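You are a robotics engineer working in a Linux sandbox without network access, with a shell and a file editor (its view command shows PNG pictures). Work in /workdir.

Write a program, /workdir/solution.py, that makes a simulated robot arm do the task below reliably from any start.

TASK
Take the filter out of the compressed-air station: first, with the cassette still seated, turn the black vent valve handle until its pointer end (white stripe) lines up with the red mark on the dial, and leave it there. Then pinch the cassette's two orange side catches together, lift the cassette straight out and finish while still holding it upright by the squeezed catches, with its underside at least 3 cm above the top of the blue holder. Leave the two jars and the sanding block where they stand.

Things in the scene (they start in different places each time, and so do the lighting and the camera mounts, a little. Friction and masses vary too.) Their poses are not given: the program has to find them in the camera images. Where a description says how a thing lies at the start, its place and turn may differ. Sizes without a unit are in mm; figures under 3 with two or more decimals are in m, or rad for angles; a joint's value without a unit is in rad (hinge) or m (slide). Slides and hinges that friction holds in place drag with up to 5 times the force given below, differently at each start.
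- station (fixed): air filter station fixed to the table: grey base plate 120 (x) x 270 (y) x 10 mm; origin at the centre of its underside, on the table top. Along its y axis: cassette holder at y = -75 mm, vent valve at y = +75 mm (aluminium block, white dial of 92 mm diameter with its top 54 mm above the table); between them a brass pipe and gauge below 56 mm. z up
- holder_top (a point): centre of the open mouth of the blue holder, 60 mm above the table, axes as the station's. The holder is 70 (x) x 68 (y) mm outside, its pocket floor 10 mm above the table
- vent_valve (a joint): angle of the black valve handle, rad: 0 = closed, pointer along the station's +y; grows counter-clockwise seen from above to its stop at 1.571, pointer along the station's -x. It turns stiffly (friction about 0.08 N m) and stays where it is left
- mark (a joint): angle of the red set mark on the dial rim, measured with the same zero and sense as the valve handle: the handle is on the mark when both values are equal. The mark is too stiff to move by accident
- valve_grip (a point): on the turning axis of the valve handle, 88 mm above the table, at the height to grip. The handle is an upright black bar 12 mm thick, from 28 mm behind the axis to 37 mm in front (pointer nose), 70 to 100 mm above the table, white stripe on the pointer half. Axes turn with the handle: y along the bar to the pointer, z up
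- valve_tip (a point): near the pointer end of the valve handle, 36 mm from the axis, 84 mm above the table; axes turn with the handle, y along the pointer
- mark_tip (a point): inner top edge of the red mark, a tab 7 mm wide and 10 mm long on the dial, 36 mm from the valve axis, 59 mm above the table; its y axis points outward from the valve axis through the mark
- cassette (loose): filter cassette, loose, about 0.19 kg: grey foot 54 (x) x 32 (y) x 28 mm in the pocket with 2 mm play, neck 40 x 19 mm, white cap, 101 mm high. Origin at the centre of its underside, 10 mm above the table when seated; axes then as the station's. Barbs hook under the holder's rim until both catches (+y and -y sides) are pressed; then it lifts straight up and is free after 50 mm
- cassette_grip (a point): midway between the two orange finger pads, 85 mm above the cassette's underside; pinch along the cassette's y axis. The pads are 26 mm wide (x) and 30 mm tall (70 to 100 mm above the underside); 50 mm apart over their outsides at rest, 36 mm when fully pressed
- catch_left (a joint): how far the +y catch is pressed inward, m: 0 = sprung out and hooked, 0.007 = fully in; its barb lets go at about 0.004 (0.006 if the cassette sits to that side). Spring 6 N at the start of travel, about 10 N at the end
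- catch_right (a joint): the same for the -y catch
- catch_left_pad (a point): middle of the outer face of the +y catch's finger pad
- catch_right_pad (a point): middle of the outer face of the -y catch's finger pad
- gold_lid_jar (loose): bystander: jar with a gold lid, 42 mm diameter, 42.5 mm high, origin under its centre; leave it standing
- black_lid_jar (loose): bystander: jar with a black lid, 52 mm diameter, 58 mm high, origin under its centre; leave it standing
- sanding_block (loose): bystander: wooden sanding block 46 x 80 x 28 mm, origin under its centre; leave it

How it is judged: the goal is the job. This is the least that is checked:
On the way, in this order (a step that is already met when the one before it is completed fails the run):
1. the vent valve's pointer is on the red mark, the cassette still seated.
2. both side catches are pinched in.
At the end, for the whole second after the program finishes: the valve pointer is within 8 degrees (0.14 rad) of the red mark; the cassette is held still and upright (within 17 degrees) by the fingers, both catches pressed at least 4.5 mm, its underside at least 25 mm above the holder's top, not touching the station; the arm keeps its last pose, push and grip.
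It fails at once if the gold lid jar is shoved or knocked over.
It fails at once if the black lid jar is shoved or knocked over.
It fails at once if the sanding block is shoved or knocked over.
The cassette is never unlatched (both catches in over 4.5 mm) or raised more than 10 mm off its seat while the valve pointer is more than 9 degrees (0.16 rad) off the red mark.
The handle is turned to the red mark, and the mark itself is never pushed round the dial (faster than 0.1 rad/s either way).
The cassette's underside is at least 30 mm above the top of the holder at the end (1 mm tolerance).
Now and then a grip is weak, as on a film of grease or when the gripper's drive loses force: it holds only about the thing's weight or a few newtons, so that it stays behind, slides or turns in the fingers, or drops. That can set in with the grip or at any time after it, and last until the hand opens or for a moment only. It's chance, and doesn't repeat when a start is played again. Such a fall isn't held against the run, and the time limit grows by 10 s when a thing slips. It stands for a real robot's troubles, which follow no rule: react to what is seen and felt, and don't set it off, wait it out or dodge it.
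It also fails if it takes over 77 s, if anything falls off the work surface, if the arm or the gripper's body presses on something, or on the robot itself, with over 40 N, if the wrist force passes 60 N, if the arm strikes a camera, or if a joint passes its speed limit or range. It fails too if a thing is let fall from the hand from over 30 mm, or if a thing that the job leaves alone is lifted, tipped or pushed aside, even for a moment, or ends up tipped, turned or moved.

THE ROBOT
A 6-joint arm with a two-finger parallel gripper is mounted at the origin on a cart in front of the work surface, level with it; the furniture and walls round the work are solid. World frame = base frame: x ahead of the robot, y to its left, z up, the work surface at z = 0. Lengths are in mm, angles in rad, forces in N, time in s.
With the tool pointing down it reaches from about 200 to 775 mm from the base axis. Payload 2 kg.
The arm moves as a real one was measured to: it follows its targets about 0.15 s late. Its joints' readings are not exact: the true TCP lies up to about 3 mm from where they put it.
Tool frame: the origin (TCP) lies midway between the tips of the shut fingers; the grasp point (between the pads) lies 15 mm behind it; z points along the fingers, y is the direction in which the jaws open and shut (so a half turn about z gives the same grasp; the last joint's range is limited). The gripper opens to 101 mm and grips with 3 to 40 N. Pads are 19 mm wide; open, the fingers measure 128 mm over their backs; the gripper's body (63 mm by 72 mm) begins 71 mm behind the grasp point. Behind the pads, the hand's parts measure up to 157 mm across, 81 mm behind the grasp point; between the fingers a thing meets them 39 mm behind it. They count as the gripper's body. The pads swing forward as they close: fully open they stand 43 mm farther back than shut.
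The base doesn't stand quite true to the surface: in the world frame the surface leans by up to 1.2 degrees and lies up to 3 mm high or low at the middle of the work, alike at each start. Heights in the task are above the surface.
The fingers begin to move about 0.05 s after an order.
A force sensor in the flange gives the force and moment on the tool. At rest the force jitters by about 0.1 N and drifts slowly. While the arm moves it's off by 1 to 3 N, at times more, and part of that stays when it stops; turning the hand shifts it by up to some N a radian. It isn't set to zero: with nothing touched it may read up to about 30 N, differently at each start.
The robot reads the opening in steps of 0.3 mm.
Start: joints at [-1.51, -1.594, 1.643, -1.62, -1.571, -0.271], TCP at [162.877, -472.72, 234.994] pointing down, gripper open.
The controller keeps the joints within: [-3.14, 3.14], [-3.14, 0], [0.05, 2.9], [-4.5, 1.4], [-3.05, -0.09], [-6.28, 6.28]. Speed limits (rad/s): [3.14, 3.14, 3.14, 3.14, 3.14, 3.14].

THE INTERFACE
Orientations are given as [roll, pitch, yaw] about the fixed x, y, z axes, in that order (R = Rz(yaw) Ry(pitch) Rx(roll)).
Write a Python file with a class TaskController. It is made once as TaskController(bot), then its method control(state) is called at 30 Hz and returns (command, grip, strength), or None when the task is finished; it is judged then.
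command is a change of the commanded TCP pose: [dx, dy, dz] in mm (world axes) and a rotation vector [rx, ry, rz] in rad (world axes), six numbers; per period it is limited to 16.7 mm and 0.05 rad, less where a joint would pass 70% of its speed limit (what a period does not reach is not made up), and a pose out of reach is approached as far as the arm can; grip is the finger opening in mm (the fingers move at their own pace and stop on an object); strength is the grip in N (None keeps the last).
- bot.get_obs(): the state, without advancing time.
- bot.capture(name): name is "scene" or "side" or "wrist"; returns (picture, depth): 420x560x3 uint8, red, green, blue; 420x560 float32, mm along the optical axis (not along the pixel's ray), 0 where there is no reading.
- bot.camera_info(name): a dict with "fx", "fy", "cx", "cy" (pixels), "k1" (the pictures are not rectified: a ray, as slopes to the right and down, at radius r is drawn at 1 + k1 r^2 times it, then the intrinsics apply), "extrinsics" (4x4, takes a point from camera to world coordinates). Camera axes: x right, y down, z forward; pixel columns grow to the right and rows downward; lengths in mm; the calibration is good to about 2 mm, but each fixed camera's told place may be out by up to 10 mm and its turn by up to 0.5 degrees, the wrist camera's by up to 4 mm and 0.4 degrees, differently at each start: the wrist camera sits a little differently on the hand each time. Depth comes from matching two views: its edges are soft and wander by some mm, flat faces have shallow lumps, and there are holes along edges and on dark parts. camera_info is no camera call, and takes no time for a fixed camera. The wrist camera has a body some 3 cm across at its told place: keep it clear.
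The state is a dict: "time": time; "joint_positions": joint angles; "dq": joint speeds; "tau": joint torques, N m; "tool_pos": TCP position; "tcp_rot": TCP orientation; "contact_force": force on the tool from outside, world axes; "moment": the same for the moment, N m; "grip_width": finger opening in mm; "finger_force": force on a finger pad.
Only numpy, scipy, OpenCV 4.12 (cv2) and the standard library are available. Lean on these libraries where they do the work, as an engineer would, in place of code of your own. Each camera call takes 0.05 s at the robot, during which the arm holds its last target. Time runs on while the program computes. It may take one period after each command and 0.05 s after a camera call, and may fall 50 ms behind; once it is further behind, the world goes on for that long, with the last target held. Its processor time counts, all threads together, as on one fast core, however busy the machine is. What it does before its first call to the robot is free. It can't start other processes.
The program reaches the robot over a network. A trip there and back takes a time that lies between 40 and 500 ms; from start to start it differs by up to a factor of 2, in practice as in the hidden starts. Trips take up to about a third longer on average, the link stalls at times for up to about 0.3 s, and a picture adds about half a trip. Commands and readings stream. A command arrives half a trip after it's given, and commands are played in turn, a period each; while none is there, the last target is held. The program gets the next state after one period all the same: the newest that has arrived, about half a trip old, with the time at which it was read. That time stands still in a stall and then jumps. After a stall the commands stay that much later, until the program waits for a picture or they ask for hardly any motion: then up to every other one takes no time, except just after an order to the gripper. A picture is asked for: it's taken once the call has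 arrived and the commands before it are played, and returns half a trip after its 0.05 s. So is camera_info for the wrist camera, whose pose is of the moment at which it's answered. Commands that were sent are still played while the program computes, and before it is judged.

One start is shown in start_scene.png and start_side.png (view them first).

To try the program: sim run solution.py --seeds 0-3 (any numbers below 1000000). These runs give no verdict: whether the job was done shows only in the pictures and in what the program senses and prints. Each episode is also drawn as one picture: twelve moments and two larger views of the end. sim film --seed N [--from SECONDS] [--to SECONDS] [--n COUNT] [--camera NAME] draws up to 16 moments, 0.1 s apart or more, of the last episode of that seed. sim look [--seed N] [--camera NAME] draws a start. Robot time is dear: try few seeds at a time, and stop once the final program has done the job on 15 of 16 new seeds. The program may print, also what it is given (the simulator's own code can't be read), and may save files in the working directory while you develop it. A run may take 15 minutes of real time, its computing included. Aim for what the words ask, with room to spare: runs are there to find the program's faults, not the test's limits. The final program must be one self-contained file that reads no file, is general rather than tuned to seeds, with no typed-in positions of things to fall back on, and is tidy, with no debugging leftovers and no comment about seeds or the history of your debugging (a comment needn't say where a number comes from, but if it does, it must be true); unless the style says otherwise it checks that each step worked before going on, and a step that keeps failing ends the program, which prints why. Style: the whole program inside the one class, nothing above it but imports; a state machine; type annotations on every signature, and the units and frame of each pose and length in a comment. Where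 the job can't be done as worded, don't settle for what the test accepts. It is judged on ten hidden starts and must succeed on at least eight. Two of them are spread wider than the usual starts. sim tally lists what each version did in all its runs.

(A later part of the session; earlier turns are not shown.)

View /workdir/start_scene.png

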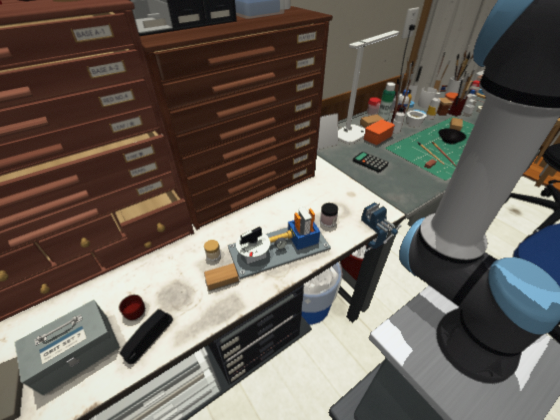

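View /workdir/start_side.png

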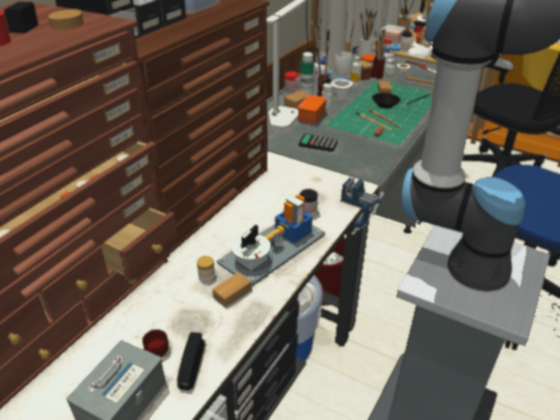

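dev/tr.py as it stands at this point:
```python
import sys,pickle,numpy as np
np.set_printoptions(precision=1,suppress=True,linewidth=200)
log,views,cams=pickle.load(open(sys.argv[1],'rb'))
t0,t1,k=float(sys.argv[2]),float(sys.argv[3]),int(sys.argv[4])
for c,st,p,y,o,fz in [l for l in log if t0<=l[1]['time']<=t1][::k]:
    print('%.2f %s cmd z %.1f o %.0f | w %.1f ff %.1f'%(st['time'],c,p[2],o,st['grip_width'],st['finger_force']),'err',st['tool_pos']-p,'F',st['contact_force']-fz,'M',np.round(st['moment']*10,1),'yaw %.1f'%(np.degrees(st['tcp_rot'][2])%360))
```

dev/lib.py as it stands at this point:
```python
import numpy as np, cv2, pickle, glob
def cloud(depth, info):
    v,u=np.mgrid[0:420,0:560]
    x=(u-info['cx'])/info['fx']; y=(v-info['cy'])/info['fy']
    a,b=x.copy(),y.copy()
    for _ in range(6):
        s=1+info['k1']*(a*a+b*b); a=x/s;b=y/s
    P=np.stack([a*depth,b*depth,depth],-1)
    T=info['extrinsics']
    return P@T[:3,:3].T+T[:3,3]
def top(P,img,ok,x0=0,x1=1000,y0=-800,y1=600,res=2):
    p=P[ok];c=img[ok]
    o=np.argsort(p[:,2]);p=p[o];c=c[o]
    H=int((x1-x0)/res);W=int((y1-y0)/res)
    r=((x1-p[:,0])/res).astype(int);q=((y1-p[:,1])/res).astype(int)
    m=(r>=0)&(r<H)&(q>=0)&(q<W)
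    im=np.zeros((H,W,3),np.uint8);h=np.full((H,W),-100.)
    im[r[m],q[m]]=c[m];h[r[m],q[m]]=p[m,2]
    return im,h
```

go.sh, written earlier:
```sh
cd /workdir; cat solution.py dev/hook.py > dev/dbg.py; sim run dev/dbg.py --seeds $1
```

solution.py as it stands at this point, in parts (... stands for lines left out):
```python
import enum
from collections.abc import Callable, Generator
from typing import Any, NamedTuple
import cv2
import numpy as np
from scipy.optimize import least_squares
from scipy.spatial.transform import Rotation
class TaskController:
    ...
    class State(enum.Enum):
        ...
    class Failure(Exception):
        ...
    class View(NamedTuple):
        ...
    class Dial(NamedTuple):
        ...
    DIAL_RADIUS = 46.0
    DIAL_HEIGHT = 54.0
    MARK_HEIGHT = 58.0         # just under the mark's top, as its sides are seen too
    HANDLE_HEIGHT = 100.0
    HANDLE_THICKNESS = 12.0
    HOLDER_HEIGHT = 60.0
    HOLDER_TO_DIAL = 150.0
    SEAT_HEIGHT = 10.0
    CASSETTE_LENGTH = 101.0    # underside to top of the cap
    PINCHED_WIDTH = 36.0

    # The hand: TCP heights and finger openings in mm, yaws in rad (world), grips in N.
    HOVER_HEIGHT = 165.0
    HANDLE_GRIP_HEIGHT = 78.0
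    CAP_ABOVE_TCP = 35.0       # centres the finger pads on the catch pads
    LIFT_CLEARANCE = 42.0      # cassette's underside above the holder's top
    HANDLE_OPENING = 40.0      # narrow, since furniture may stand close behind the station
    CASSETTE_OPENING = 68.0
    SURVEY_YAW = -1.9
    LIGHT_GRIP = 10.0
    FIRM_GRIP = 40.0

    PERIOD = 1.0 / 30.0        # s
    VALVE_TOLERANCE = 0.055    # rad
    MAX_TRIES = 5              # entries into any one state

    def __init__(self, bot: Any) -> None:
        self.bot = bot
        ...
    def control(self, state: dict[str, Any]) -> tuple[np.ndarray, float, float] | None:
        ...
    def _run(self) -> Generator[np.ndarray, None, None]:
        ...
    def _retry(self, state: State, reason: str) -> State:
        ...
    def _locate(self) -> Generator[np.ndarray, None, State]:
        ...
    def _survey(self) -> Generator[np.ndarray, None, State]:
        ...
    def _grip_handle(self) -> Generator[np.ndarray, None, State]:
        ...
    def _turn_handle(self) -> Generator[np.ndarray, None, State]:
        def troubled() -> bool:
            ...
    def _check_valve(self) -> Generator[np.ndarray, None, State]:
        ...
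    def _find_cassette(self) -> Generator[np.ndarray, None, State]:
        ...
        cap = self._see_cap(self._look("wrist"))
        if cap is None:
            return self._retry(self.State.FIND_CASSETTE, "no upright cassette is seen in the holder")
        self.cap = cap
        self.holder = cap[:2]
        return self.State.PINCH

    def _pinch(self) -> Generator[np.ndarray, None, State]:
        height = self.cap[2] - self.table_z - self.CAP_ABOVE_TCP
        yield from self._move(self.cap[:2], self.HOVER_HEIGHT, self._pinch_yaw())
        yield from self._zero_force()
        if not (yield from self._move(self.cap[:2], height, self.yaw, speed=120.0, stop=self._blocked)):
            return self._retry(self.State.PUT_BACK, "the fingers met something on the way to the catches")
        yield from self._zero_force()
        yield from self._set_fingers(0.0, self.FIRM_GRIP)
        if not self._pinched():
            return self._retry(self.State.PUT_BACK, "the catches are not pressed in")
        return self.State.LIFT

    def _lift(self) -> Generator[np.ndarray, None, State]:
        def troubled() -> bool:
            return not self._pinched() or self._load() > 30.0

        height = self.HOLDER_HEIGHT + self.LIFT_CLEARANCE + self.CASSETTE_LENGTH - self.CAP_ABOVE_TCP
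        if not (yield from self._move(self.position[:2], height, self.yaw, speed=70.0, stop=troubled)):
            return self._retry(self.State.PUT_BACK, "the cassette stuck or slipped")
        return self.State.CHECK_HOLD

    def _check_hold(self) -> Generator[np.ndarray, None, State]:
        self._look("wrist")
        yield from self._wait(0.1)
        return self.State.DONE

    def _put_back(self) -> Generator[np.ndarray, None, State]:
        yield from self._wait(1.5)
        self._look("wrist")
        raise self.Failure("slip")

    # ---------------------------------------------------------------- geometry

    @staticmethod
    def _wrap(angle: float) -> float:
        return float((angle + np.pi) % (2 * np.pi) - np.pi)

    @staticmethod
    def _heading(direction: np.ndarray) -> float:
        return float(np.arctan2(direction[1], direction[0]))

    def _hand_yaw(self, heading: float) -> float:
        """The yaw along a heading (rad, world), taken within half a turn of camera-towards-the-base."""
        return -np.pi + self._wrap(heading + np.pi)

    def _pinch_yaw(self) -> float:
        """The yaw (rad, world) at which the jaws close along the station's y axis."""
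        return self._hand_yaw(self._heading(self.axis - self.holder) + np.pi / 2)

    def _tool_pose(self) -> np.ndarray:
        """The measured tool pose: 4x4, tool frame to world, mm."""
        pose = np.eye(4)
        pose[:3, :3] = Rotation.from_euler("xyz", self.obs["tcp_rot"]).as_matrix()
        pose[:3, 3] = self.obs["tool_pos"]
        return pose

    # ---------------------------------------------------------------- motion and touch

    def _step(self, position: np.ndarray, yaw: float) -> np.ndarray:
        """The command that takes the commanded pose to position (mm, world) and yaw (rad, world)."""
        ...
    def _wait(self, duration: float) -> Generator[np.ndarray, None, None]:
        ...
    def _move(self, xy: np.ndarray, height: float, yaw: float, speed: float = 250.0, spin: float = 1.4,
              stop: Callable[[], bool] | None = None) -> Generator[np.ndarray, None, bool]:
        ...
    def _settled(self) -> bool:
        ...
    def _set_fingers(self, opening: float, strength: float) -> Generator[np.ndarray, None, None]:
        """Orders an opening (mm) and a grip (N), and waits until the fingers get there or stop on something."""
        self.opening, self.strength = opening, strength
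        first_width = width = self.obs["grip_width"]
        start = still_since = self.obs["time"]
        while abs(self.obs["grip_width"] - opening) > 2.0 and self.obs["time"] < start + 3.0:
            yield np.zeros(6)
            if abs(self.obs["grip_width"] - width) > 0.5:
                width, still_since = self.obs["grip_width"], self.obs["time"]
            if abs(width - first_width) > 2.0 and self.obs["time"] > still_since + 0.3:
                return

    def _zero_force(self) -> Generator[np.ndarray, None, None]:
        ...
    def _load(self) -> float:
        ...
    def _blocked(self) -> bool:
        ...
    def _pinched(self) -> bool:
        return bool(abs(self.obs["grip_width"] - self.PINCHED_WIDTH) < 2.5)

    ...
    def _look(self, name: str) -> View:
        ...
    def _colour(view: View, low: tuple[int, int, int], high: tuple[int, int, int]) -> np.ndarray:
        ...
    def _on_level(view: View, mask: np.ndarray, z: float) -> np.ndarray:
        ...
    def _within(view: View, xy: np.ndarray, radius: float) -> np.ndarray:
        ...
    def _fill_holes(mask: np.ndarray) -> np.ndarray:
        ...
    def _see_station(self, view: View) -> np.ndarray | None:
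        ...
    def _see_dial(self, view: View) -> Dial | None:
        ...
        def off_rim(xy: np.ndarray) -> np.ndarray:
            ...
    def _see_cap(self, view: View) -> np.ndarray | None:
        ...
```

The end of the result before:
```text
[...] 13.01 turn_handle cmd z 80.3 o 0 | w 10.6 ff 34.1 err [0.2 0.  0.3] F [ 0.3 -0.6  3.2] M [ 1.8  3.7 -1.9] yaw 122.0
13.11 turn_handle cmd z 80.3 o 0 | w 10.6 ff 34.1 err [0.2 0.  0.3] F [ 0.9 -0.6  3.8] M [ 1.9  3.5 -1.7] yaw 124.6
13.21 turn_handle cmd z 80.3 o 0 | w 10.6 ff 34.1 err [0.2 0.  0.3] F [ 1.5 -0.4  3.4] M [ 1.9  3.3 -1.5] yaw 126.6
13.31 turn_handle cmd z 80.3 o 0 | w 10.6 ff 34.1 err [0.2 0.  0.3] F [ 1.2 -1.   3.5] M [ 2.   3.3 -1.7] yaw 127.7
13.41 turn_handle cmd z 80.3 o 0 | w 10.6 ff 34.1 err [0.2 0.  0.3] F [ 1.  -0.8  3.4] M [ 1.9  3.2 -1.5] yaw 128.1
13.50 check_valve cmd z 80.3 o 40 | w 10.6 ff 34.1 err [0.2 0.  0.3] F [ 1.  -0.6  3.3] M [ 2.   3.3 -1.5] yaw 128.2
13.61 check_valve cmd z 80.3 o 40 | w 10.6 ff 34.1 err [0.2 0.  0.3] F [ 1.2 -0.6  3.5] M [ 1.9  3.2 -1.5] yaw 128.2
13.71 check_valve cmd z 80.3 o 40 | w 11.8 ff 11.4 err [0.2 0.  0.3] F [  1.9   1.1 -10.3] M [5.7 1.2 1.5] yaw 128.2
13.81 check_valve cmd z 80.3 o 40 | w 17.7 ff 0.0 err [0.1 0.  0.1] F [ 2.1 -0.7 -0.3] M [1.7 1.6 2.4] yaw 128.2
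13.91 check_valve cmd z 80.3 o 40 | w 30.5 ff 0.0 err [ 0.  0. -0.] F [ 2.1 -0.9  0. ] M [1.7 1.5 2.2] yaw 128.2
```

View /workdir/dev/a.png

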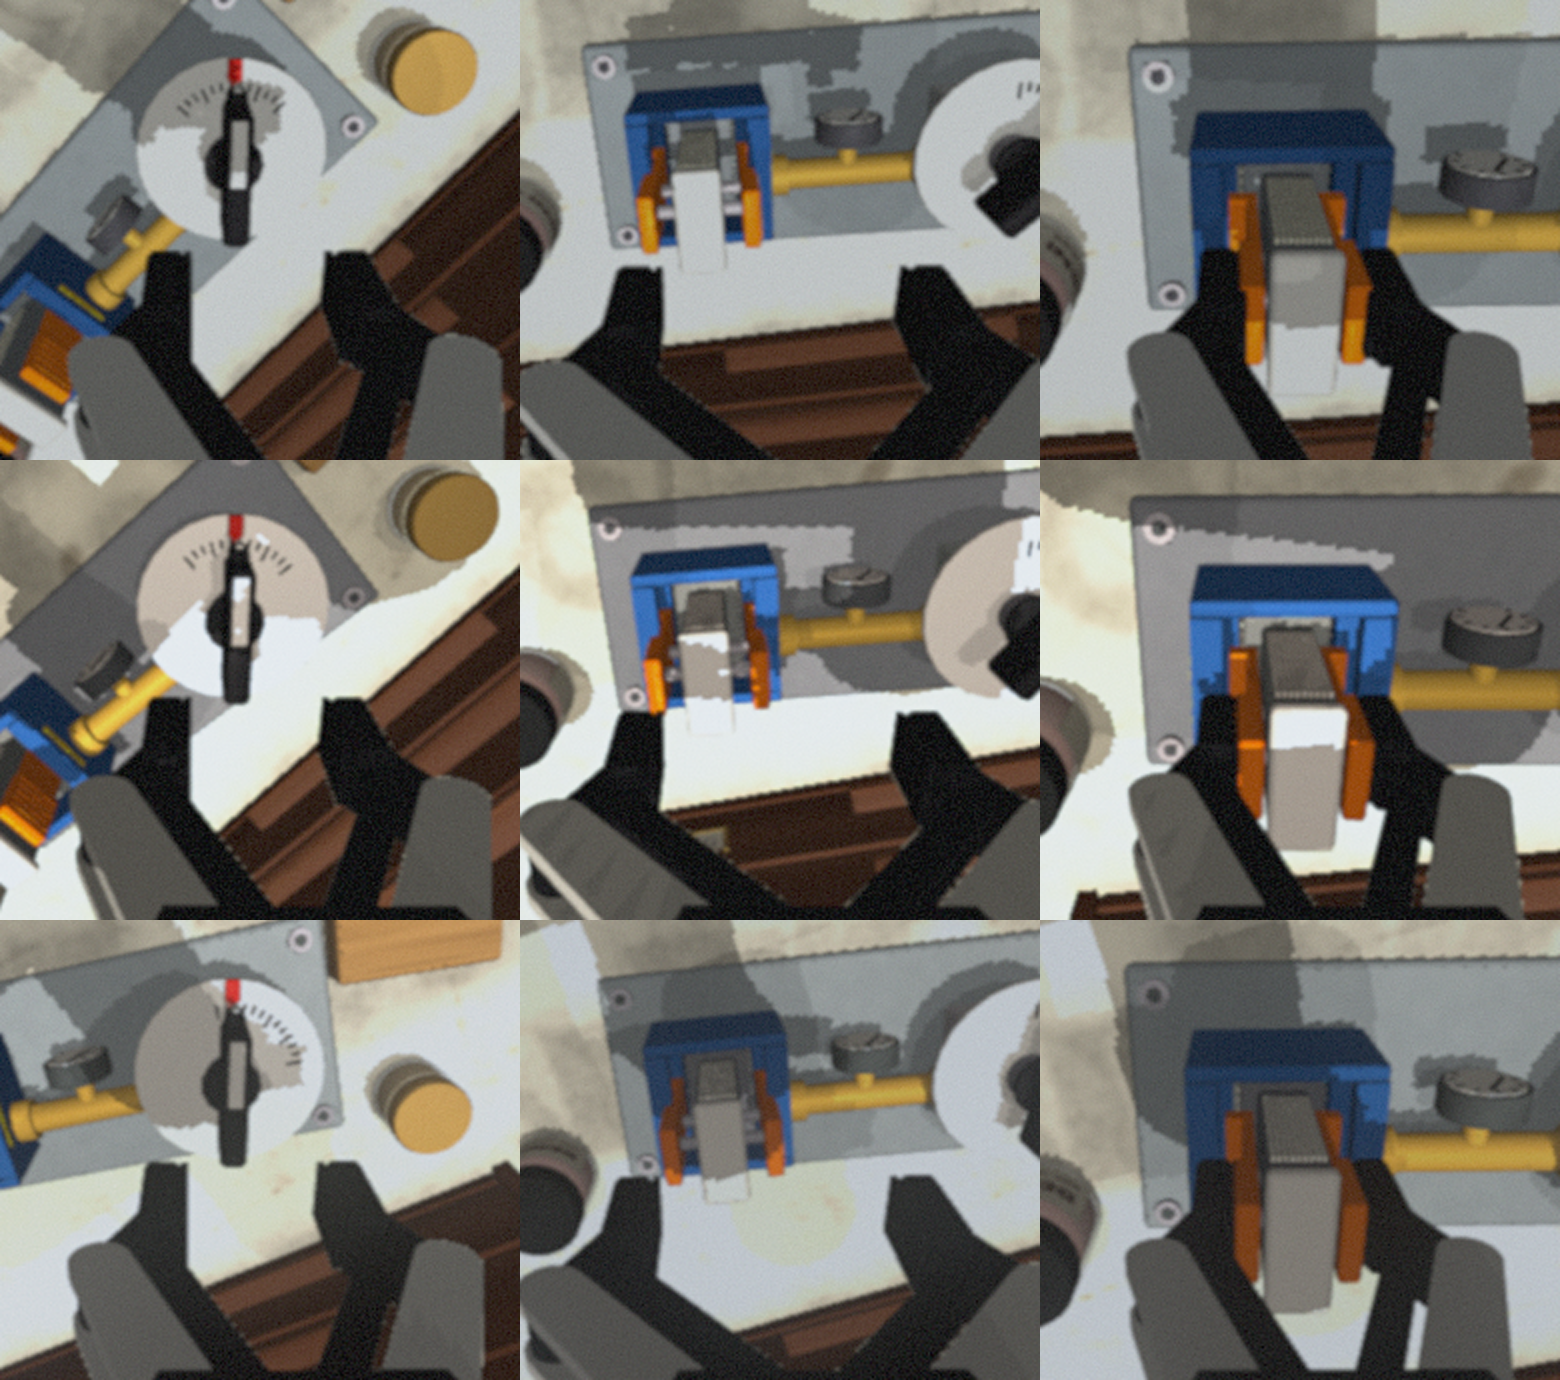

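```bash
cd /workdir; python3 - <<'E'
s=open('solution.py').read()
a=s.index('    def _pinch(self)'); b=s.index('    # ---------------------------------------------------------------- geometry')
s=s[:a]+'''    def _pinch(self) -> Generator[np.ndarray, None, State]:
        height = self.cap[2] - self.table_z - self.CAP_ABOVE_TCP - self.PAD_SWING
        yield from self._move(self.cap[:2], self.HOVER_HEIGHT, self._pinch_yaw())
        yield from self._zero_force()
        if not (yield from self._move(self.cap[:2], height, self.yaw, speed=120.0, stop=self._blocked)):
            return self._retry(self.State.PUT_BACK, "the fingers met something on the way to the catches")
        yield from self._zero_force()

        # The hand rises as the pads swing forward, so that they do not press the cassette onto its seat.
        yield from self._set_fingers(self.SPRUNG_WIDTH + 3.0, self.FIRM_GRIP)
        steps = 20
        for opening in np.linspace(self.opening, self.PINCHED_WIDTH - 4.0, steps):
            self.opening = float(opening)
            yield self._step(self.position + [0.0, 0.0, self.PAD_SWING / steps], self.yaw)
        yield from self._set_fingers(0.0, self.FIRM_GRIP)
        if not self._pinched():
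            return self._retry(self.State.PUT_BACK, "the catches are not pressed in")
        return self.State.LIFT

    def _lift(self) -> Generator[np.ndarray, None, State]:
        def troubled() -> bool:
            return not self._pinched() or self._load() > 30.0

        height = self.HOLDER_HEIGHT + self.LIFT_CLEARANCE + self.CASSETTE_LENGTH - self.CAP_ABOVE_TCP
        if not (yield from self._move(self.position[:2], height, self.yaw, speed=70.0, stop=troubled)):
            return self._retry(self.State.PUT_BACK, "the cassette stuck or slipped")
        return self.State.CHECK_HOLD

    def _check_hold(self) -> Generator[np.ndarray, None, State]:
        """Checks by eye and by touch that the cassette hangs high enough, upright and pinched."""
        held = self._see_held(self._look("wrist"))
        if held is None or not self._pinched():
            return self._retry(self.State.PUT_BACK, "the cassette is not in the fingers")
        top, tilt = held
        if top - self.CASSETTE_LENGTH - self.HOLDER_HEIGHT < self.LIFT_CLEARANCE - 6.0 or tilt > 0.15:
            return self._retry(self.State.PUT_BACK, "the cassette has slid or turned in the fingers")
        yield from self._wait(self.PERIOD)
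        return self.State.DONE

    def _put_back(self) -> Generator[np.ndarray, None, State]:
        """Lowers whatever is still held onto its seat, lets go and backs off."""
        yield from self._move(self.position[:2], self.position[2] - self.table_z, self.yaw)
        held = self._see_held(self._look("wrist"))
        if held is not None and self.PINCHED_WIDTH - 7.0 < self.obs["grip_width"] < self.SPRUNG_WIDTH + 2.0:
            drop = held[0] - self.CASSETTE_LENGTH - self.SEAT_HEIGHT - 2.0
            if drop > 0.0:
                self.strength = self.YIELDING_GRIP
                yield from self._zero_force()
                height = self.position[2] - self.table_z - drop
                yield from self._move(self.position[:2], height, self.yaw, speed=50.0, stop=self._blocked)
        yield from self._set_fingers(self.CASSETTE_OPENING, self.LIGHT_GRIP)
        yield from self._move(self.position[:2], self.HOVER_HEIGHT, self.yaw)
        return self.State.FIND_CASSETTE

'''+s[b:]
s=s.replace('''    PINCHED_WIDTH = 36.0
''','''    SPRUNG_WIDTH = 50.0        # over the catches at rest
    PINCHED_WIDTH = 36.0       # over the catches when fully pressed
''')
s=s.replace('''    LIFT_CLEARANCE =''','''    PAD_SWING = 4.5            # how far the finger pads come forward while they press the catches
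    LIFT_CLEARANCE =''')
s=s.replace('''    FIRM_GRIP = 40.0
''','''    YIELDING_GRIP = 18.0       # keeps the catches in, but lets the cassette slide if it meets something
    FIRM_GRIP = 40.0
''')
s=s.replace('''        return bool(abs(self.obs["grip_width"] - self.PINCHED_WIDTH) < 2.5)''','''        """Whether the fingers are on fully pressed catches; a firm grip reads a few mm under their width."""
        return bool(-7.0 < self.obs["grip_width"] - self.PINCHED_WIDTH < 1.0)''')
s=s.replace('''        first_width = width = self.obs["grip_width"]
        start = still_since = self.obs["time"]
        while abs(self.obs["grip_width"] - opening) > 2.0 and self.obs["time"] < start + 3.0:''','''        first_width = width = self.obs["grip_width"]
        start = still_since = self.obs["time"]
        while abs(self.obs["grip_width"] - opening) > 2.0 and self.obs["time"] < start + 2.0:''')
s+='''
    def _see_held(self, view: View) -> tuple[float, float] | None:
        """Height (mm) and tilt (rad) of the cassette's cap, if it is between the fingers."""
        pose = self._tool_pose()
        points = view.points[self._within(view, pose[:2, 3], 25.0)]
        local = (points - pose[:3, 3]) @ pose[:3, :3]  # mm, tool frame
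        local = local[(abs(local[:, 0]) < 12.0) & (abs(local[:, 1]) < 5.0) & (abs(local[:, 2] + 20.0) < 28.0)]
        if len(local) < 300:
            return None
        start = np.array([0.0, np.median(local[:, 2])])
        slope, depth = least_squares(lambda line: np.polyval(line, local[:, 0]) - local[:, 2], start, loss="cauchy").x
        return float(pose[2, 3] - depth - self.table_z), float(abs(np.arctan(slope)))
'''
open('solution.py','w').write(s)
E
rm dev/log_*; sh dev/go.sh 6-11
```

```text
seed 6: ran (25.72 s)
  peaks (forces smoothed over 0.04 s; joint_speed as a share of its limit): {'wrist_N': 16.85, 'joint_speed': 0.5}
  printed:
        _see_station [[536.8  87. ] [545.  220.7]]
        _see_station [[526.2  90. ] [543.9 228. ]]
      0.7 locate w=53.2 ff=0.0 peak=0.2
        _see_dial [548.7 211.1  56.3] ptr 97.8 mark 128.2 hand 251.1
        _see_dial [550.8 213.2  56.5] ptr 97.6 mark 127.8 hand 97.8
      8.4 survey w=40.1 ff=0.0 peak=7.3
      11.5 grip_handle w=10.6 ff=35.9 peak=9.5
      13.3 turn_handle w=10.6 ff=36.1 peak=4.1
        _see_dial [550.1 211.6  56.4] ptr 126.9 mark 127.9 hand 128.0
      15.2 check_valve w=40.1 ff=0.0 peak=6.3
        _see_cap [535.7  62.7 113.1]
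      16.9 find_cassette w=68.1 ff=0.0 peak=4.4
      21.5 pinch w=31.4 ff=34.3 peak=22.3
      23.9 lift w=31.1 ff=36.5 peak=9.5
        _see_held (201.64715037464245, 0.0023058014982334056)
      24.3 check_hold w=31.1 ff=36.5 peak=2.8
    LOG /workdir/dev/log_1799214731806183.pkl
seed 7: ran (24.99 s, 0.15 s of it while the program computed)
  peaks (forces smoothed over 0.04 s; joint_speed as a share of its limit): {'wrist_N': 17.36, 'joint_speed': 0.49}
  printed:
        _see_station [[483.  127.4] [455.9 257.7]]
        _see_station [[500.  131.4] [474.3 265.4]]
      0.6 locate w=57.5 ff=0.0 peak=0.3
        _see_dial [471.9 250.6  53.1] ptr 110.1 mark 162.8 hand 251.1
        _see_dial [471.1 251.4  53.4] ptr 111.6 mark 162.5 hand 110.1
      7.9 survey w=40.1 ff=0.0 peak=5.3
      10.9 grip_handle w=10.6 ff=34.6 peak=10.1
      13.5 turn_handle w=10.6 ff=34.7 peak=4.4
        _see_dial [471.6 250.5  53.2] ptr 161.8 mark 162.3 hand 162.6
      15.2 check_valve w=40.1 ff=0.0 peak=4.5
        _see_cap [499.7 104.  110.3]
      16.9 find_cassette w=68.1 ff=0.0 peak=3.3
      20.9 pinch w=31.7 ff=34.3 peak=18.1
      23.3 lift w=31.1 ff=36.6 peak=9.9
        _see_held (202.27836013339106, 0.007755842893878557)
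      23.6 check_hold w=31.1 ff=36.6 peak=3.1
    LOG /workdir/dev/log_1799214732299923.pkl
seed 8: ran (25.57 s)
  peaks (forces smoothed over 0.04 s; joint_speed as a share of its limit): {'wrist_N': 18.8, 'joint_speed': 0.46}
  printed:
        _see_station [[451.9  93.3] [475.8 223.7]]
        _see_station [[440.3  84.1] [468.8 218.6]]
      0.7 locate w=59.1 ff=0.0 peak=0.2
        _see_dial [482.8 220.   53.7] ptr 90.5 mark 143.4 hand 251.1
        _see_dial [481.9 220.2  54. ] ptr 88.5 mark 142.7 hand 90.5
      8.2 survey w=40.1 ff=0.0 peak=9.3
      11.3 grip_handle w=10.6 ff=34.8 peak=8.6
      13.9 turn_handle w=10.6 ff=35.2 peak=5.7
        _see_dial [482.1 219.9  54. ] ptr 142.7 mark 142.9 hand 143.1
      15.7 check_valve w=40.1 ff=0.0 peak=5.6
        _see_cap [451.5  73.7 110.4]
      17.4 find_cassette w=68.1 ff=0.0 peak=5.7
      21.4 pinch w=31.7 ff=34.2 peak=17.7
      23.8 lift w=31.1 ff=36.6 peak=10.2
        _see_held (202.0042007100808, 0.007359181065575185)
      24.1 check_hold w=31.1 ff=36.6 peak=3.5
    LOG /workdir/dev/log_1799214732547904.pkl
seed 9: ran (26.7 s, 0.11 s of it while the program computed)
  peaks (forces smoothed over 0.04 s; joint_speed as a share of its limit): {'wrist_N': 16.74, 'joint_speed': 0.48}
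  printed:
        _see_station [[504.9 172.3] [488.1 304.9]]
        _see_station [[523.1 182. ] [496.8 316.5]]
      0.8 locate w=40.4 ff=0.0 peak=0.1
        _see_dial [502.1 293.3  53.5] ptr 105.9 mark 170.2 hand 251.1
        _see_dial [506.3 297.1  53.8] ptr 104.7 mark 169.8 hand 105.9
      8.5 survey w=40.1 ff=0.0 peak=5.9
      11.6 grip_handle w=10.6 ff=35.0 peak=5.6
      14.6 turn_handle w=10.6 ff=34.9 peak=3.7
        _see_dial [505.1 294.6  53.7] ptr 169.4 mark 170.2 hand 170.0
      16.5 check_valve w=40.1 ff=0.0 peak=13.7
        _see_cap [526.8 147.  110.6]
      18.1 find_cassette w=68.1 ff=0.0 peak=4.0
      22.5 pinch w=31.7 ff=34.3 peak=15.2
      24.9 lift w=31.1 ff=36.7 peak=9.3
        _see_held (202.1419247966603, 0.0018268371660091634)
      25.2 check_hold w=31.1 ff=36.7 peak=3.2
    LOG /workdir/dev/log_1799214732111383.pkl
seed 10: ran (26.27 s)
  peaks (forces smoothed over 0.04 s; joint_speed as a share of its limit): {'wrist_N': 17.81, 'joint_speed': 0.45}
  printed:
        _see_station [[485.5   9.7] [517.  150. ]]
        _see_station [[490.4  17.7] [523.1 156.6]]
      0.7 locate w=60.3 ff=0.0 peak=0.1
        _see_dial [532.6 139.6  51.5] ptr 82.0 mark 151.7 hand 251.1
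        _see_dial [526.5 138.6  51.8] ptr 81.9 mark 150.7 hand 82.0
      8.3 survey w=40.1 ff=0.0 peak=3.6
      11.3 grip_handle w=10.9 ff=34.6 peak=8.6
      14.4 turn_handle w=10.9 ff=34.5 peak=3.8
        _see_dial [529.4 139.   51.6] ptr 148.7 mark 151.4 hand 151.2
      16.3 check_valve w=40.1 ff=0.0 peak=3.6
        _see_cap [495.7  -5.5 107.8]
      17.9 find_cassette w=68.1 ff=0.0 peak=3.6
      22.1 pinch w=31.7 ff=34.2 peak=23.8
      24.5 lift w=31.4 ff=36.6 peak=9.8
        _see_held (202.14763517729645, 0.013716872512443827)
      24.8 check_hold w=31.4 ff=36.6 peak=2.7
    LOG /workdir/dev/log_1799214753024202.pkl
seed 11: ran (23.61 s)
  peaks (forces smoothed over 0.04 s; joint_speed as a share of its limit): {'wrist_N': 15.33, 'joint_speed': 0.51}
  printed:
        _see_station [[500.  161.1] [489.6 294.3]]
        _see_station [[522.4 173.4] [513.6 307.5]]
      0.6 locate w=66.9 ff=0.0 peak=0.2
        _see_dial [502.4 295.4  50.9] ptr 114.1 mark 134.9 hand 251.1
        _see_dial [507.3 290.5  51.3] ptr 115.3 mark 135.9 hand 114.1
      7.8 survey w=40.1 ff=0.0 peak=4.2
      10.8 grip_handle w=10.9 ff=34.7 peak=9.9
      12.1 turn_handle w=10.9 ff=34.8 peak=5.7
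        _see_dial [503.9 291.6  51.2] ptr 135.9 mark 135.8 hand 135.4
      13.8 check_valve w=40.1 ff=0.0 peak=5.5
        _see_cap [518.2 142.5 108.2]
      15.5 find_cassette w=68.1 ff=0.0 peak=2.2
      19.6 pinch w=31.7 ff=34.6 peak=16.3
      21.9 lift w=31.4 ff=36.6 peak=7.5
        _see_held (202.47071600810517, 0.00290729212219967)
      22.2 check_hold w=31.4 ff=36.6 peak=3.2
    LOG /workdir/dev/log_1799214756031014.pkl
seed 6 drawn, picture: /workdir/pics/film_18_6.png
seed 7 drawn, picture: /workdir/pics/film_18_7.png
seed 8 drawn, picture: /workdir/pics/film_18_8.png
seed 9 drawn, picture: /workdir/pics/film_18_9.png
seed 10 drawn, picture: /workdir/pics/film_18_10.png
seed 11 drawn, picture: /workdir/pics/film_18_11.png
6 run
```

View /workdir/pics/film_18_9.png

```bash
cd /workdir/dev; python3 tr.py log_1799214753024202.pkl 20.3 25 2
python3 - <<'E'
from lib import *
# cabinet profile: min x per height / y band
from scipy.spatial.transform import Rotation as R
log,views,cams=pickle.load(open('log_1799214732111383.pkl','rb'))
Ps=[]
for n,(img,dep),st,he,cur,tz in views:
    info=dict(cams[n])
    if n=='wrist':
        T=np.eye(4);T[:3,:3]=R.from_euler('xyz',st['tcp_rot']).as_matrix();T[:3,3]=st['tool_pos'];info['extrinsics']=T@he
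    P=cloud(dep,info)[dep>0]; Ps.append(P[P[:,0]>565])
P=np.vstack(Ps)
ys=range(-150,550,50)
print('   ',list(ys))
for z in range(125,700,50):
    r=[]
    for y in ys:
        p=P[(abs(P[:,2]-z)<25)&(abs(P[:,1]-y)<25)]
        r.append(int(np.percentile(p[:,0],4)) if len(p)>30 else 0)
    print(z,r)
E
```

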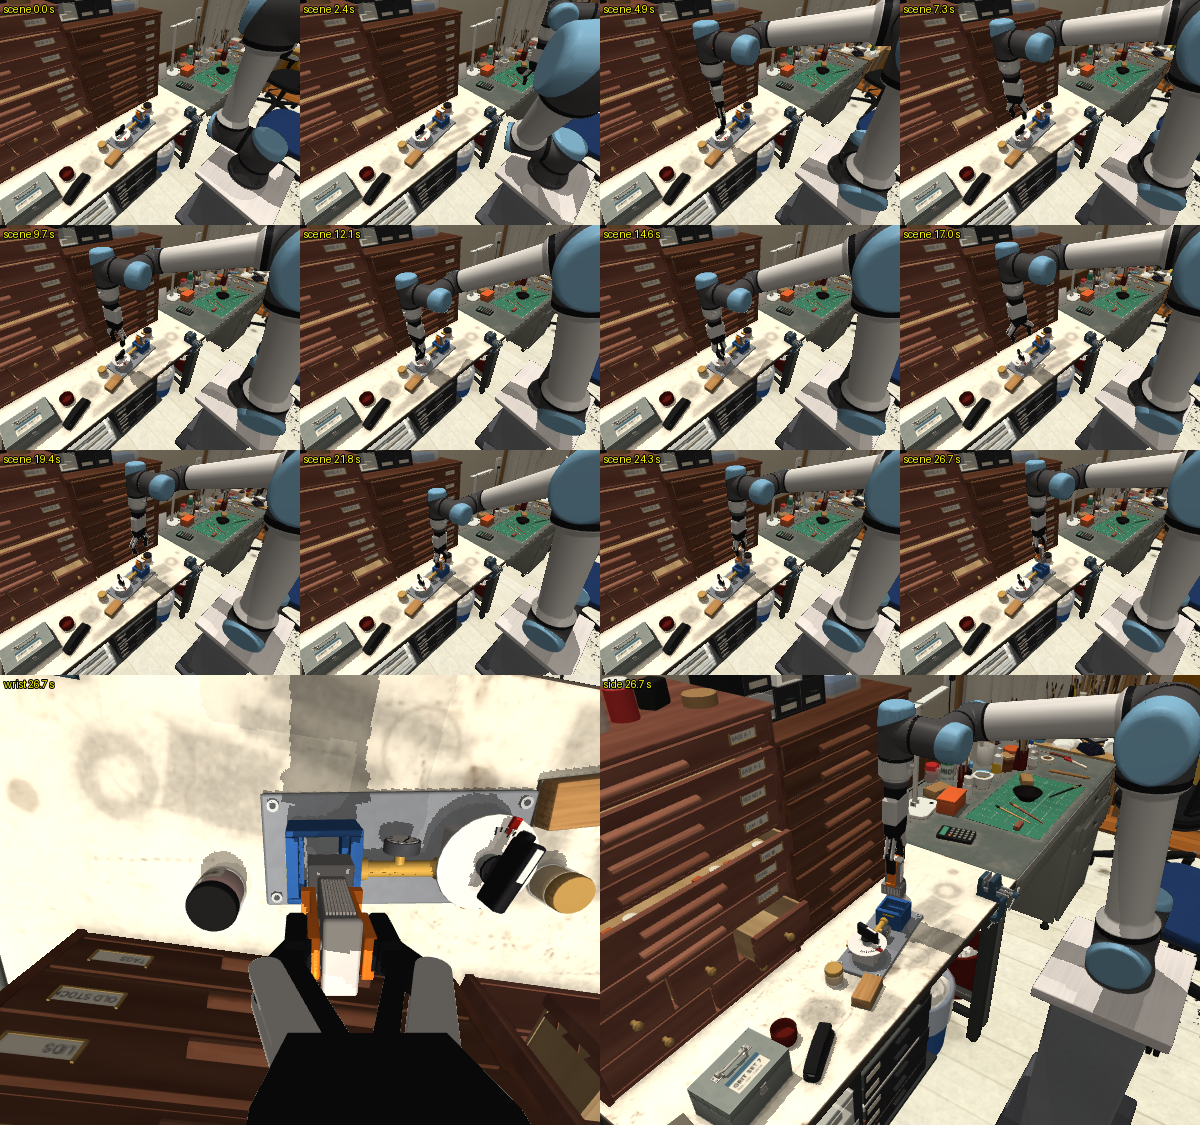

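```text
20.30 pinch cmd z 68.3 o 68 | w 68.1 ff 0.0 err [-0.1  0.   1.8] F [0.2 0.1 0.1] M [-1.4 -1.6  3.8] yaw 166.9
20.36 pinch cmd z 68.3 o 68 | w 68.1 ff 0.0 err [-0.1  0.   0.8] F [ 0.5 -0.1  0.2] M [-1.3 -1.5  3.8] yaw 166.9
20.43 pinch cmd z 68.3 o 68 | w 68.1 ff 0.0 err [-0.1  0.   0.3] F [0.1 0.1 0.6] M [-1.5 -1.6  3.8] yaw 166.9
20.50 pinch cmd z 68.3 o 68 | w 68.1 ff 0.0 err [-0.  -0.   0.2] F [ 0.6 -0.1  0.9] M [-1.4 -1.8  3.8] yaw 166.9
20.57 pinch cmd z 68.3 o 53 | w 68.1 ff 0.0 err [-0.  -0.   0.1] F [-0.1 -0.1 -0. ] M [-1.5 -1.7  3.8] yaw 166.9
20.63 pinch cmd z 68.3 o 53 | w 68.1 ff 0.0 err [-0. -0.  0.] F [-0.2 -0.   0.1] M [-1.5 -1.8  3.8] yaw 166.9
20.69 pinch cmd z 68.3 o 53 | w 68.1 ff 0.0 err [-0.  0.  0.] F [-0.1 -0.  -0.1] M [-1.4 -1.7  3.8] yaw 166.9
20.77 pinch cmd z 68.3 o 53 | w 68.1 ff 0.0 err [-0.  0.  0.] F [-0.4  0.1  0.1] M [-1.6 -1.6  3.7] yaw 166.9
20.83 pinch cmd z 68.3 o 53 | w 62.8 ff 0.0 err [-0.  -0.   0.1] F [-0.2 -0.  -0.4] M [-1.4 -1.7  3.7] yaw 166.9
20.90 pinch cmd z 68.6 o 53 | w 54.4 ff 0.0 err [-0.  -0.  -0.2] F [-0.2  0.  -0.1] M [-1.4 -1.8  3.6] yaw 166.9
20.97 pinch cmd z 69.0 o 51 | w 52.9 ff 0.0 err [-0.  -0.  -0.6] F [-0.4  0.1  0.2] M [-1.4 -1.6  3.8] yaw 166.9
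21.03 pinch cmd z 69.5 o 49 | w 52.9 ff 0.0 err [-0.   0.  -1.1] F [-0.1  0.1  0.2] M [-1.3 -1.7  3.9] yaw 166.9
21.10 pinch cmd z 69.9 o 46 | w 52.9 ff 0.0 err [-0.  -0.  -1.5] F [-0.3  0.1 -0. ] M [-1.5 -1.6  3.7] yaw 166.9
21.17 pinch cmd z 70.4 o 44 | w 52.2 ff 0.0 err [-0.   0.  -1.9] F [-0.3 -0.1  0. ] M [-1.3 -1.6  3.8] yaw 166.9
21.23 pinch cmd z 70.8 o 42 | w 50.1 ff 1.2 err [-0.  -0.1 -2.1] F [-0.3  0.9  1.5] M [ 1.1 -1.5  3.8] yaw 166.9
21.30 pinch cmd z 71.3 o 40 | w 48.2 ff 6.4 err [ 0.1 -0.  -2. ] F [-1.8  0.2  6.5] M [0.4 3.5 3.9] yaw 166.9
21.37 pinch cmd z 71.7 o 38 | w 46.0 ff 7.0 err [ 0.2 -0.1 -1.9] F [-2.4  0.3  8.5] M [0.8 5.6 4. ] yaw 166.9
21.43 pinch cmd z 72.2 o 35 | w 44.2 ff 7.6 err [ 0.2 -0.  -1.8] F [-3.1  0.4  9. ] M [0.9 7.2 3.9] yaw 166.9
21.49 pinch cmd z 72.6 o 33 | w 42.0 ff 8.2 err [ 0.3 -0.1 -1.8] F [-3.8  0.6 10.3] M [1.5 9.9 3.9] yaw 166.9
21.57 pinch cmd z 72.8 o 0 | w 39.5 ff 8.9 err [ 0.3 -0.1 -1.4] F [-3.2  0.4 11.4] M [1.3 8.7 3.9] yaw 166.9
21.63 pinch cmd z 72.8 o 0 | w 37.6 ff 9.5 err [ 0.3 -0.1 -0.9] F [-3.9  0.5 12.1] M [ 1.4 10.1  4.1] yaw 166.9
21.69 pinch cmd z 72.8 o 0 | w 35.8 ff 10.1 err [ 0.4 -0.1 -0.5] F [-4.2  0.9 11.5] M [ 1.7 11.   4. ] yaw 166.9
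21.77 pinch cmd z 72.8 o 0 | w 33.6 ff 21.0 err [ 0.4 -0.2  0.1] F [-4.2 -0.3 13.6] M [-0.2 13.   4. ] yaw 166.9
21.82 pinch cmd z 72.8 o 0 | w 32.0 ff 33.2 err [ 0.5 -0.3  0.5] F [-5.9  0.3 15.1] M [ 1.6 16.4  4. ] yaw 166.9
21.90 pinch cmd z 72.8 o 0 | w 32.0 ff 34.0 err [ 0.4 -0.2  0.7] F [-2.7 -0.4 10.4] M [-0.9  8.2  3.9] yaw 166.9
21.97 pinch cmd z 72.8 o 0 | w 31.7 ff 34.1 err [ 0.5 -0.2  0.7] F [-2.3 -0.2  9.7] M [-1.2  6.2  4. ] yaw 166.9
22.03 pinch cmd z 72.8 o 0 | w 31.7 ff 34.2 err [ 0.4 -0.2  0.7] F [-2.2 -0.4  9.4] M [-1.3  5.9  4. ] yaw 166.9
22.10 pinch cmd z 72.8 o 0 | w 31.7 ff 34.2 err [ 0.4 -0.2  0.7] F [-2.2 -0.3  9.5] M [-1.3  5.6  4.2] yaw 166.9
22.17 lift cmd z 73.1 o 0 | w 31.7 ff 34.2 err [ 0.5 -0.2  0.4] F [-1.8 -0.5  9.4] M [-1.3  5.6  3.9] yaw 166.9
22.23 lift cmd z 74.0 o 0 | w 31.7 ff 34.2 err [ 0.5 -0.2 -0.4] F [-2.  -0.4  9.3] M [-1.2  5.8  4.1] yaw 166.9
22.30 lift cmd z 75.3 o 0 | w 31.7 ff 34.2 err [ 0.5 -0.2 -1.7] F [-2.1 -0.7  9.6] M [-1.4  5.7  4. ] yaw 166.9
22.35 lift cmd z 77.1 o 0 | w 31.7 ff 34.2 err [ 0.4 -0.2 -3.5] F [-2.1 -0.5  9.3] M [-1.3  5.7  3.8] yaw 166.9
22.43 lift cmd z 79.3 o 0 | w 31.7 ff 34.5 err [ 0.4 -0.2 -5.7] F [-1.4 -0.3  7.3] M [-1.5  3.3  4. ] yaw 166.9
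22.49 lift cmd z 81.9 o 0 | w 31.4 ff 35.7 err [ 0.3 -0.1 -8.1] F [ 0.4 -0.3  1.3] M [-1.6 -2.4  3.7] yaw 166.9
22.57 lift cmd z 84.9 o 0 | w 31.4 ff 36.5 err [ -0.1   0.  -10.6] F [ 0.1 -0.4 -3.2] M [-1.5 -0.8  3.6] yaw 166.9
22.63 lift cmd z 88.2 o 0 | w 31.4 ff 36.5 err [ -0.2   0.1 -12.7] F [-0.1 -0.3 -3. ] M [-1.6 -1.4  3.7] yaw 166.9
22.70 lift cmd z 91.7 o 0 | w 31.4 ff 36.5 err [ -0.2   0.  -14.6] F [-0.  -0.2 -3.3] M [-1.6 -1.3  3.8] yaw 166.9
22.77 lift cmd z 95.5 o 0 | w 31.4 ff 36.5 err [ -0.2   0.  -16.2] F [ 0.2 -0.1 -3. ] M [-1.7 -1.3  3.6] yaw 166.9
22.83 lift cmd z 99.6 o 0 | w 31.4 ff 36.5 err [ -0.2   0.  -17.7] F [-0.1  0.2 -3. ] M [-1.7 -1.3  3.9] yaw 166.9
22.90 lift cmd z 103.7 o 0 | w 31.4 ff 36.5 err [ -0.2   0.  -19. ] F [-0.1  0.2 -2.7] M [-1.5 -1.5  3.7] yaw 166.9
22.97 lift cmd z 108.1 o 0 | w 31.4 ff 36.5 err [ -0.1   0.  -20. ] F [ 0.2 -0.2 -2.8] M [-1.6 -1.3  3.9] yaw 166.9
23.03 lift cmd z 112.5 o 0 | w 31.4 ff 36.6 err [ -0.1  -0.  -20.9] F [-0.2 -0.1 -2.4] M [-1.6 -1.4  3.7] yaw 166.9
23.10 lift cmd z 116.9 o 0 | w 31.4 ff 36.6 err [ -0.1   0.  -21.6] F [-0.1 -0.3 -2.8] M [-1.6 -1.3  3.7] yaw 166.9
23.16 lift cmd z 121.4 o 0 | w 31.4 ff 36.6 err [ -0.1   0.  -22.6] F [ 0.  -0.4 -2.8] M [-1.6 -1.2  3.6] yaw 166.9
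23.23 lift cmd z 125.9 o 0 | w 31.4 ff 36.6 err [ -0.1   0.  -22.4] F [-0.4 -0.1 -2.8] M [-1.6 -1.1  3.7] yaw 166.9
23.30 lift cmd z 130.3 o 0 | w 31.4 ff 36.6 err [ -0.1   0.  -22.5] F [ 0.1 -0.1 -2.6] M [-1.6 -1.2  3.7] yaw 166.9
23.37 lift cmd z 134.6 o 0 | w 31.4 ff 36.6 err [ -0.1   0.  -22.5] F [-0.3 -0.1 -3.1] M [-1.5 -1.1  3.7] yaw 166.9
23.43 lift cmd z 138.8 o 0 | w 31.4 ff 36.6 err [ -0.1   0.  -22.2] F [-0.3 -0.2 -2.9] M [-1.7 -1.2  3.7] yaw 166.9
23.50 lift cmd z 142.8 o 0 | w 31.4 ff 36.6 err [ -0.1   0.  -21.8] F [-0.1  0.6 -2.6] M [-1.6 -1.3  3.7] yaw 166.9
23.57 lift cmd z 146.6 o 0 | w 31.4 ff 36.6 err [ -0.1   0.  -21.1] F [ 0.4  0.3 -2.4] M [-1.6 -1.3  3.7] yaw 166.9
23.63 lift cmd z 150.2 o 0 | w 31.4 ff 36.6 err [ -0.1   0.  -20.3] F [-0.2 -0.2 -2.4] M [-1.5 -1.3  3.8] yaw 166.9
23.70 lift cmd z 153.5 o 0 | w 31.4 ff 36.6 err [ -0.1   0.  -19.3] F [ 0.3  0.7 -3. ] M [-1.7 -1.2  3.5] yaw 166.9
23.75 lift cmd z 156.4 o 0 | w 31.4 ff 36.6 err [ -0.1   0.  -19.1] F [ 0.2  0.1 -2.6] M [-1.4 -1.3  3.7] yaw 166.9
23.83 lift cmd z 159.0 o 0 | w 31.4 ff 36.6 err [ -0.1  -0.  -16.7] F [-0.4  0.2 -3.3] M [-1.6 -1.2  3.8] yaw 166.9
23.90 lift cmd z 161.3 o 0 | w 31.4 ff 36.6 err [ -0.   -0.  -15.1] F [ 0.3  0.2 -2.6] M [-1.4 -1.4  3.6] yaw 166.9
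23.97 lift cmd z 163.1 o 0 | w 31.4 ff 36.6 err [ -0.1  -0.  -13.4] F [-0.4  0.5 -2.8] M [-1.6 -1.3  3.9] yaw 166.9
24.03 lift cmd z 164.4 o 0 | w 31.4 ff 36.6 err [ -0.1  -0.  -11.4] F [ 0.1 -0.1 -2.5] M [-1.6 -1.3  3.7] yaw 166.9
24.10 lift cmd z 165.2 o 0 | w 31.4 ff 36.6 err [-0.1  0.  -9.3] F [ 0.3 -0.2 -2.4] M [-1.5 -1.3  3.7] yaw 166.9
24.17 lift cmd z 165.5 o 0 | w 31.4 ff 36.6 err [-0.1  0.  -7. ] F [ 0.3  0.1 -2.8] M [-1.7 -1.2  3.7] yaw 166.9
24.23 lift cmd z 165.5 o 0 | w 31.4 ff 36.6 err [-0.1  0.  -4.7] F [-0.   0.3 -2.6] M [-1.5 -1.2  3.7] yaw 166.9
24.30 lift cmd z 165.5 o 0 | w 31.4 ff 36.6 err [-0.1  0.  -2.9] F [ 0.1 -0.2 -2.4] M [-1.4 -1.4  3.6] yaw 166.9
24.37 lift cmd z 165.5 o 0 | w 31.4 ff 36.6 err [-0.1  0.  -1.6] F [-0.2 -0.  -2.6] M [-1.4 -1.3  3.7] yaw 166.9
24.43 lift cmd z 165.5 o 0 | w 31.4 ff 36.6 err [-0.1  0.  -0.8] F [-0.2  0.4 -2.5] M [-1.6 -1.5  3.7] yaw 166.9
24.50 check_hold cmd z 165.5 o 0 | w 31.4 ff 36.6 err [-0.1  0.  -0.4] F [-0.2  0.  -2.7] M [-1.6 -1.4  3.7] yaw 166.9
    [-150, -100, -50, 0, 50, 100, 150, 200, 250, 300, 350, 400, 450, 500]
125 [0, 661, 661, 661, 659, 653, 655, 652, 659, 660, 605, 601, 585, 602]
175 [0, 656, 659, 660, 652, 650, 649, 647, 656, 659, 605, 602, 598, 595]
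225 [0, 660, 658, 658, 658, 586, 613, 651, 659, 658, 651, 646, 648, 648]
275 [0, 658, 657, 656, 655, 649, 647, 650, 657, 657, 647, 630, 631, 632]
325 [0, 657, 653, 654, 649, 645, 645, 645, 652, 654, 635, 616, 618, 617]
375 [0, 657, 654, 655, 652, 651, 653, 648, 654, 655, 648, 647, 646, 646]
425 [0, 656, 655, 655, 655, 648, 651, 648, 656, 657, 648, 643, 641, 643]
475 [0, 658, 655, 656, 655, 647, 647, 646, 655, 655, 641, 633, 634, 635]
525 [0, 650, 650, 652, 653, 651, 651, 652, 652, 651, 642, 634, 634, 635]
575 [0, 0, 0, 0, 737, 732, 729, 729, 728, 723, 638, 639, 639, 640]
625 [0, 0, 0, 0, 0, 0, 0, 0, 0, 0, 0, 0, 0, 776]
675 [0, 0, 0, 0, 0, 0, 0, 0, 0, 0, 0, 0, 0, 0]
```

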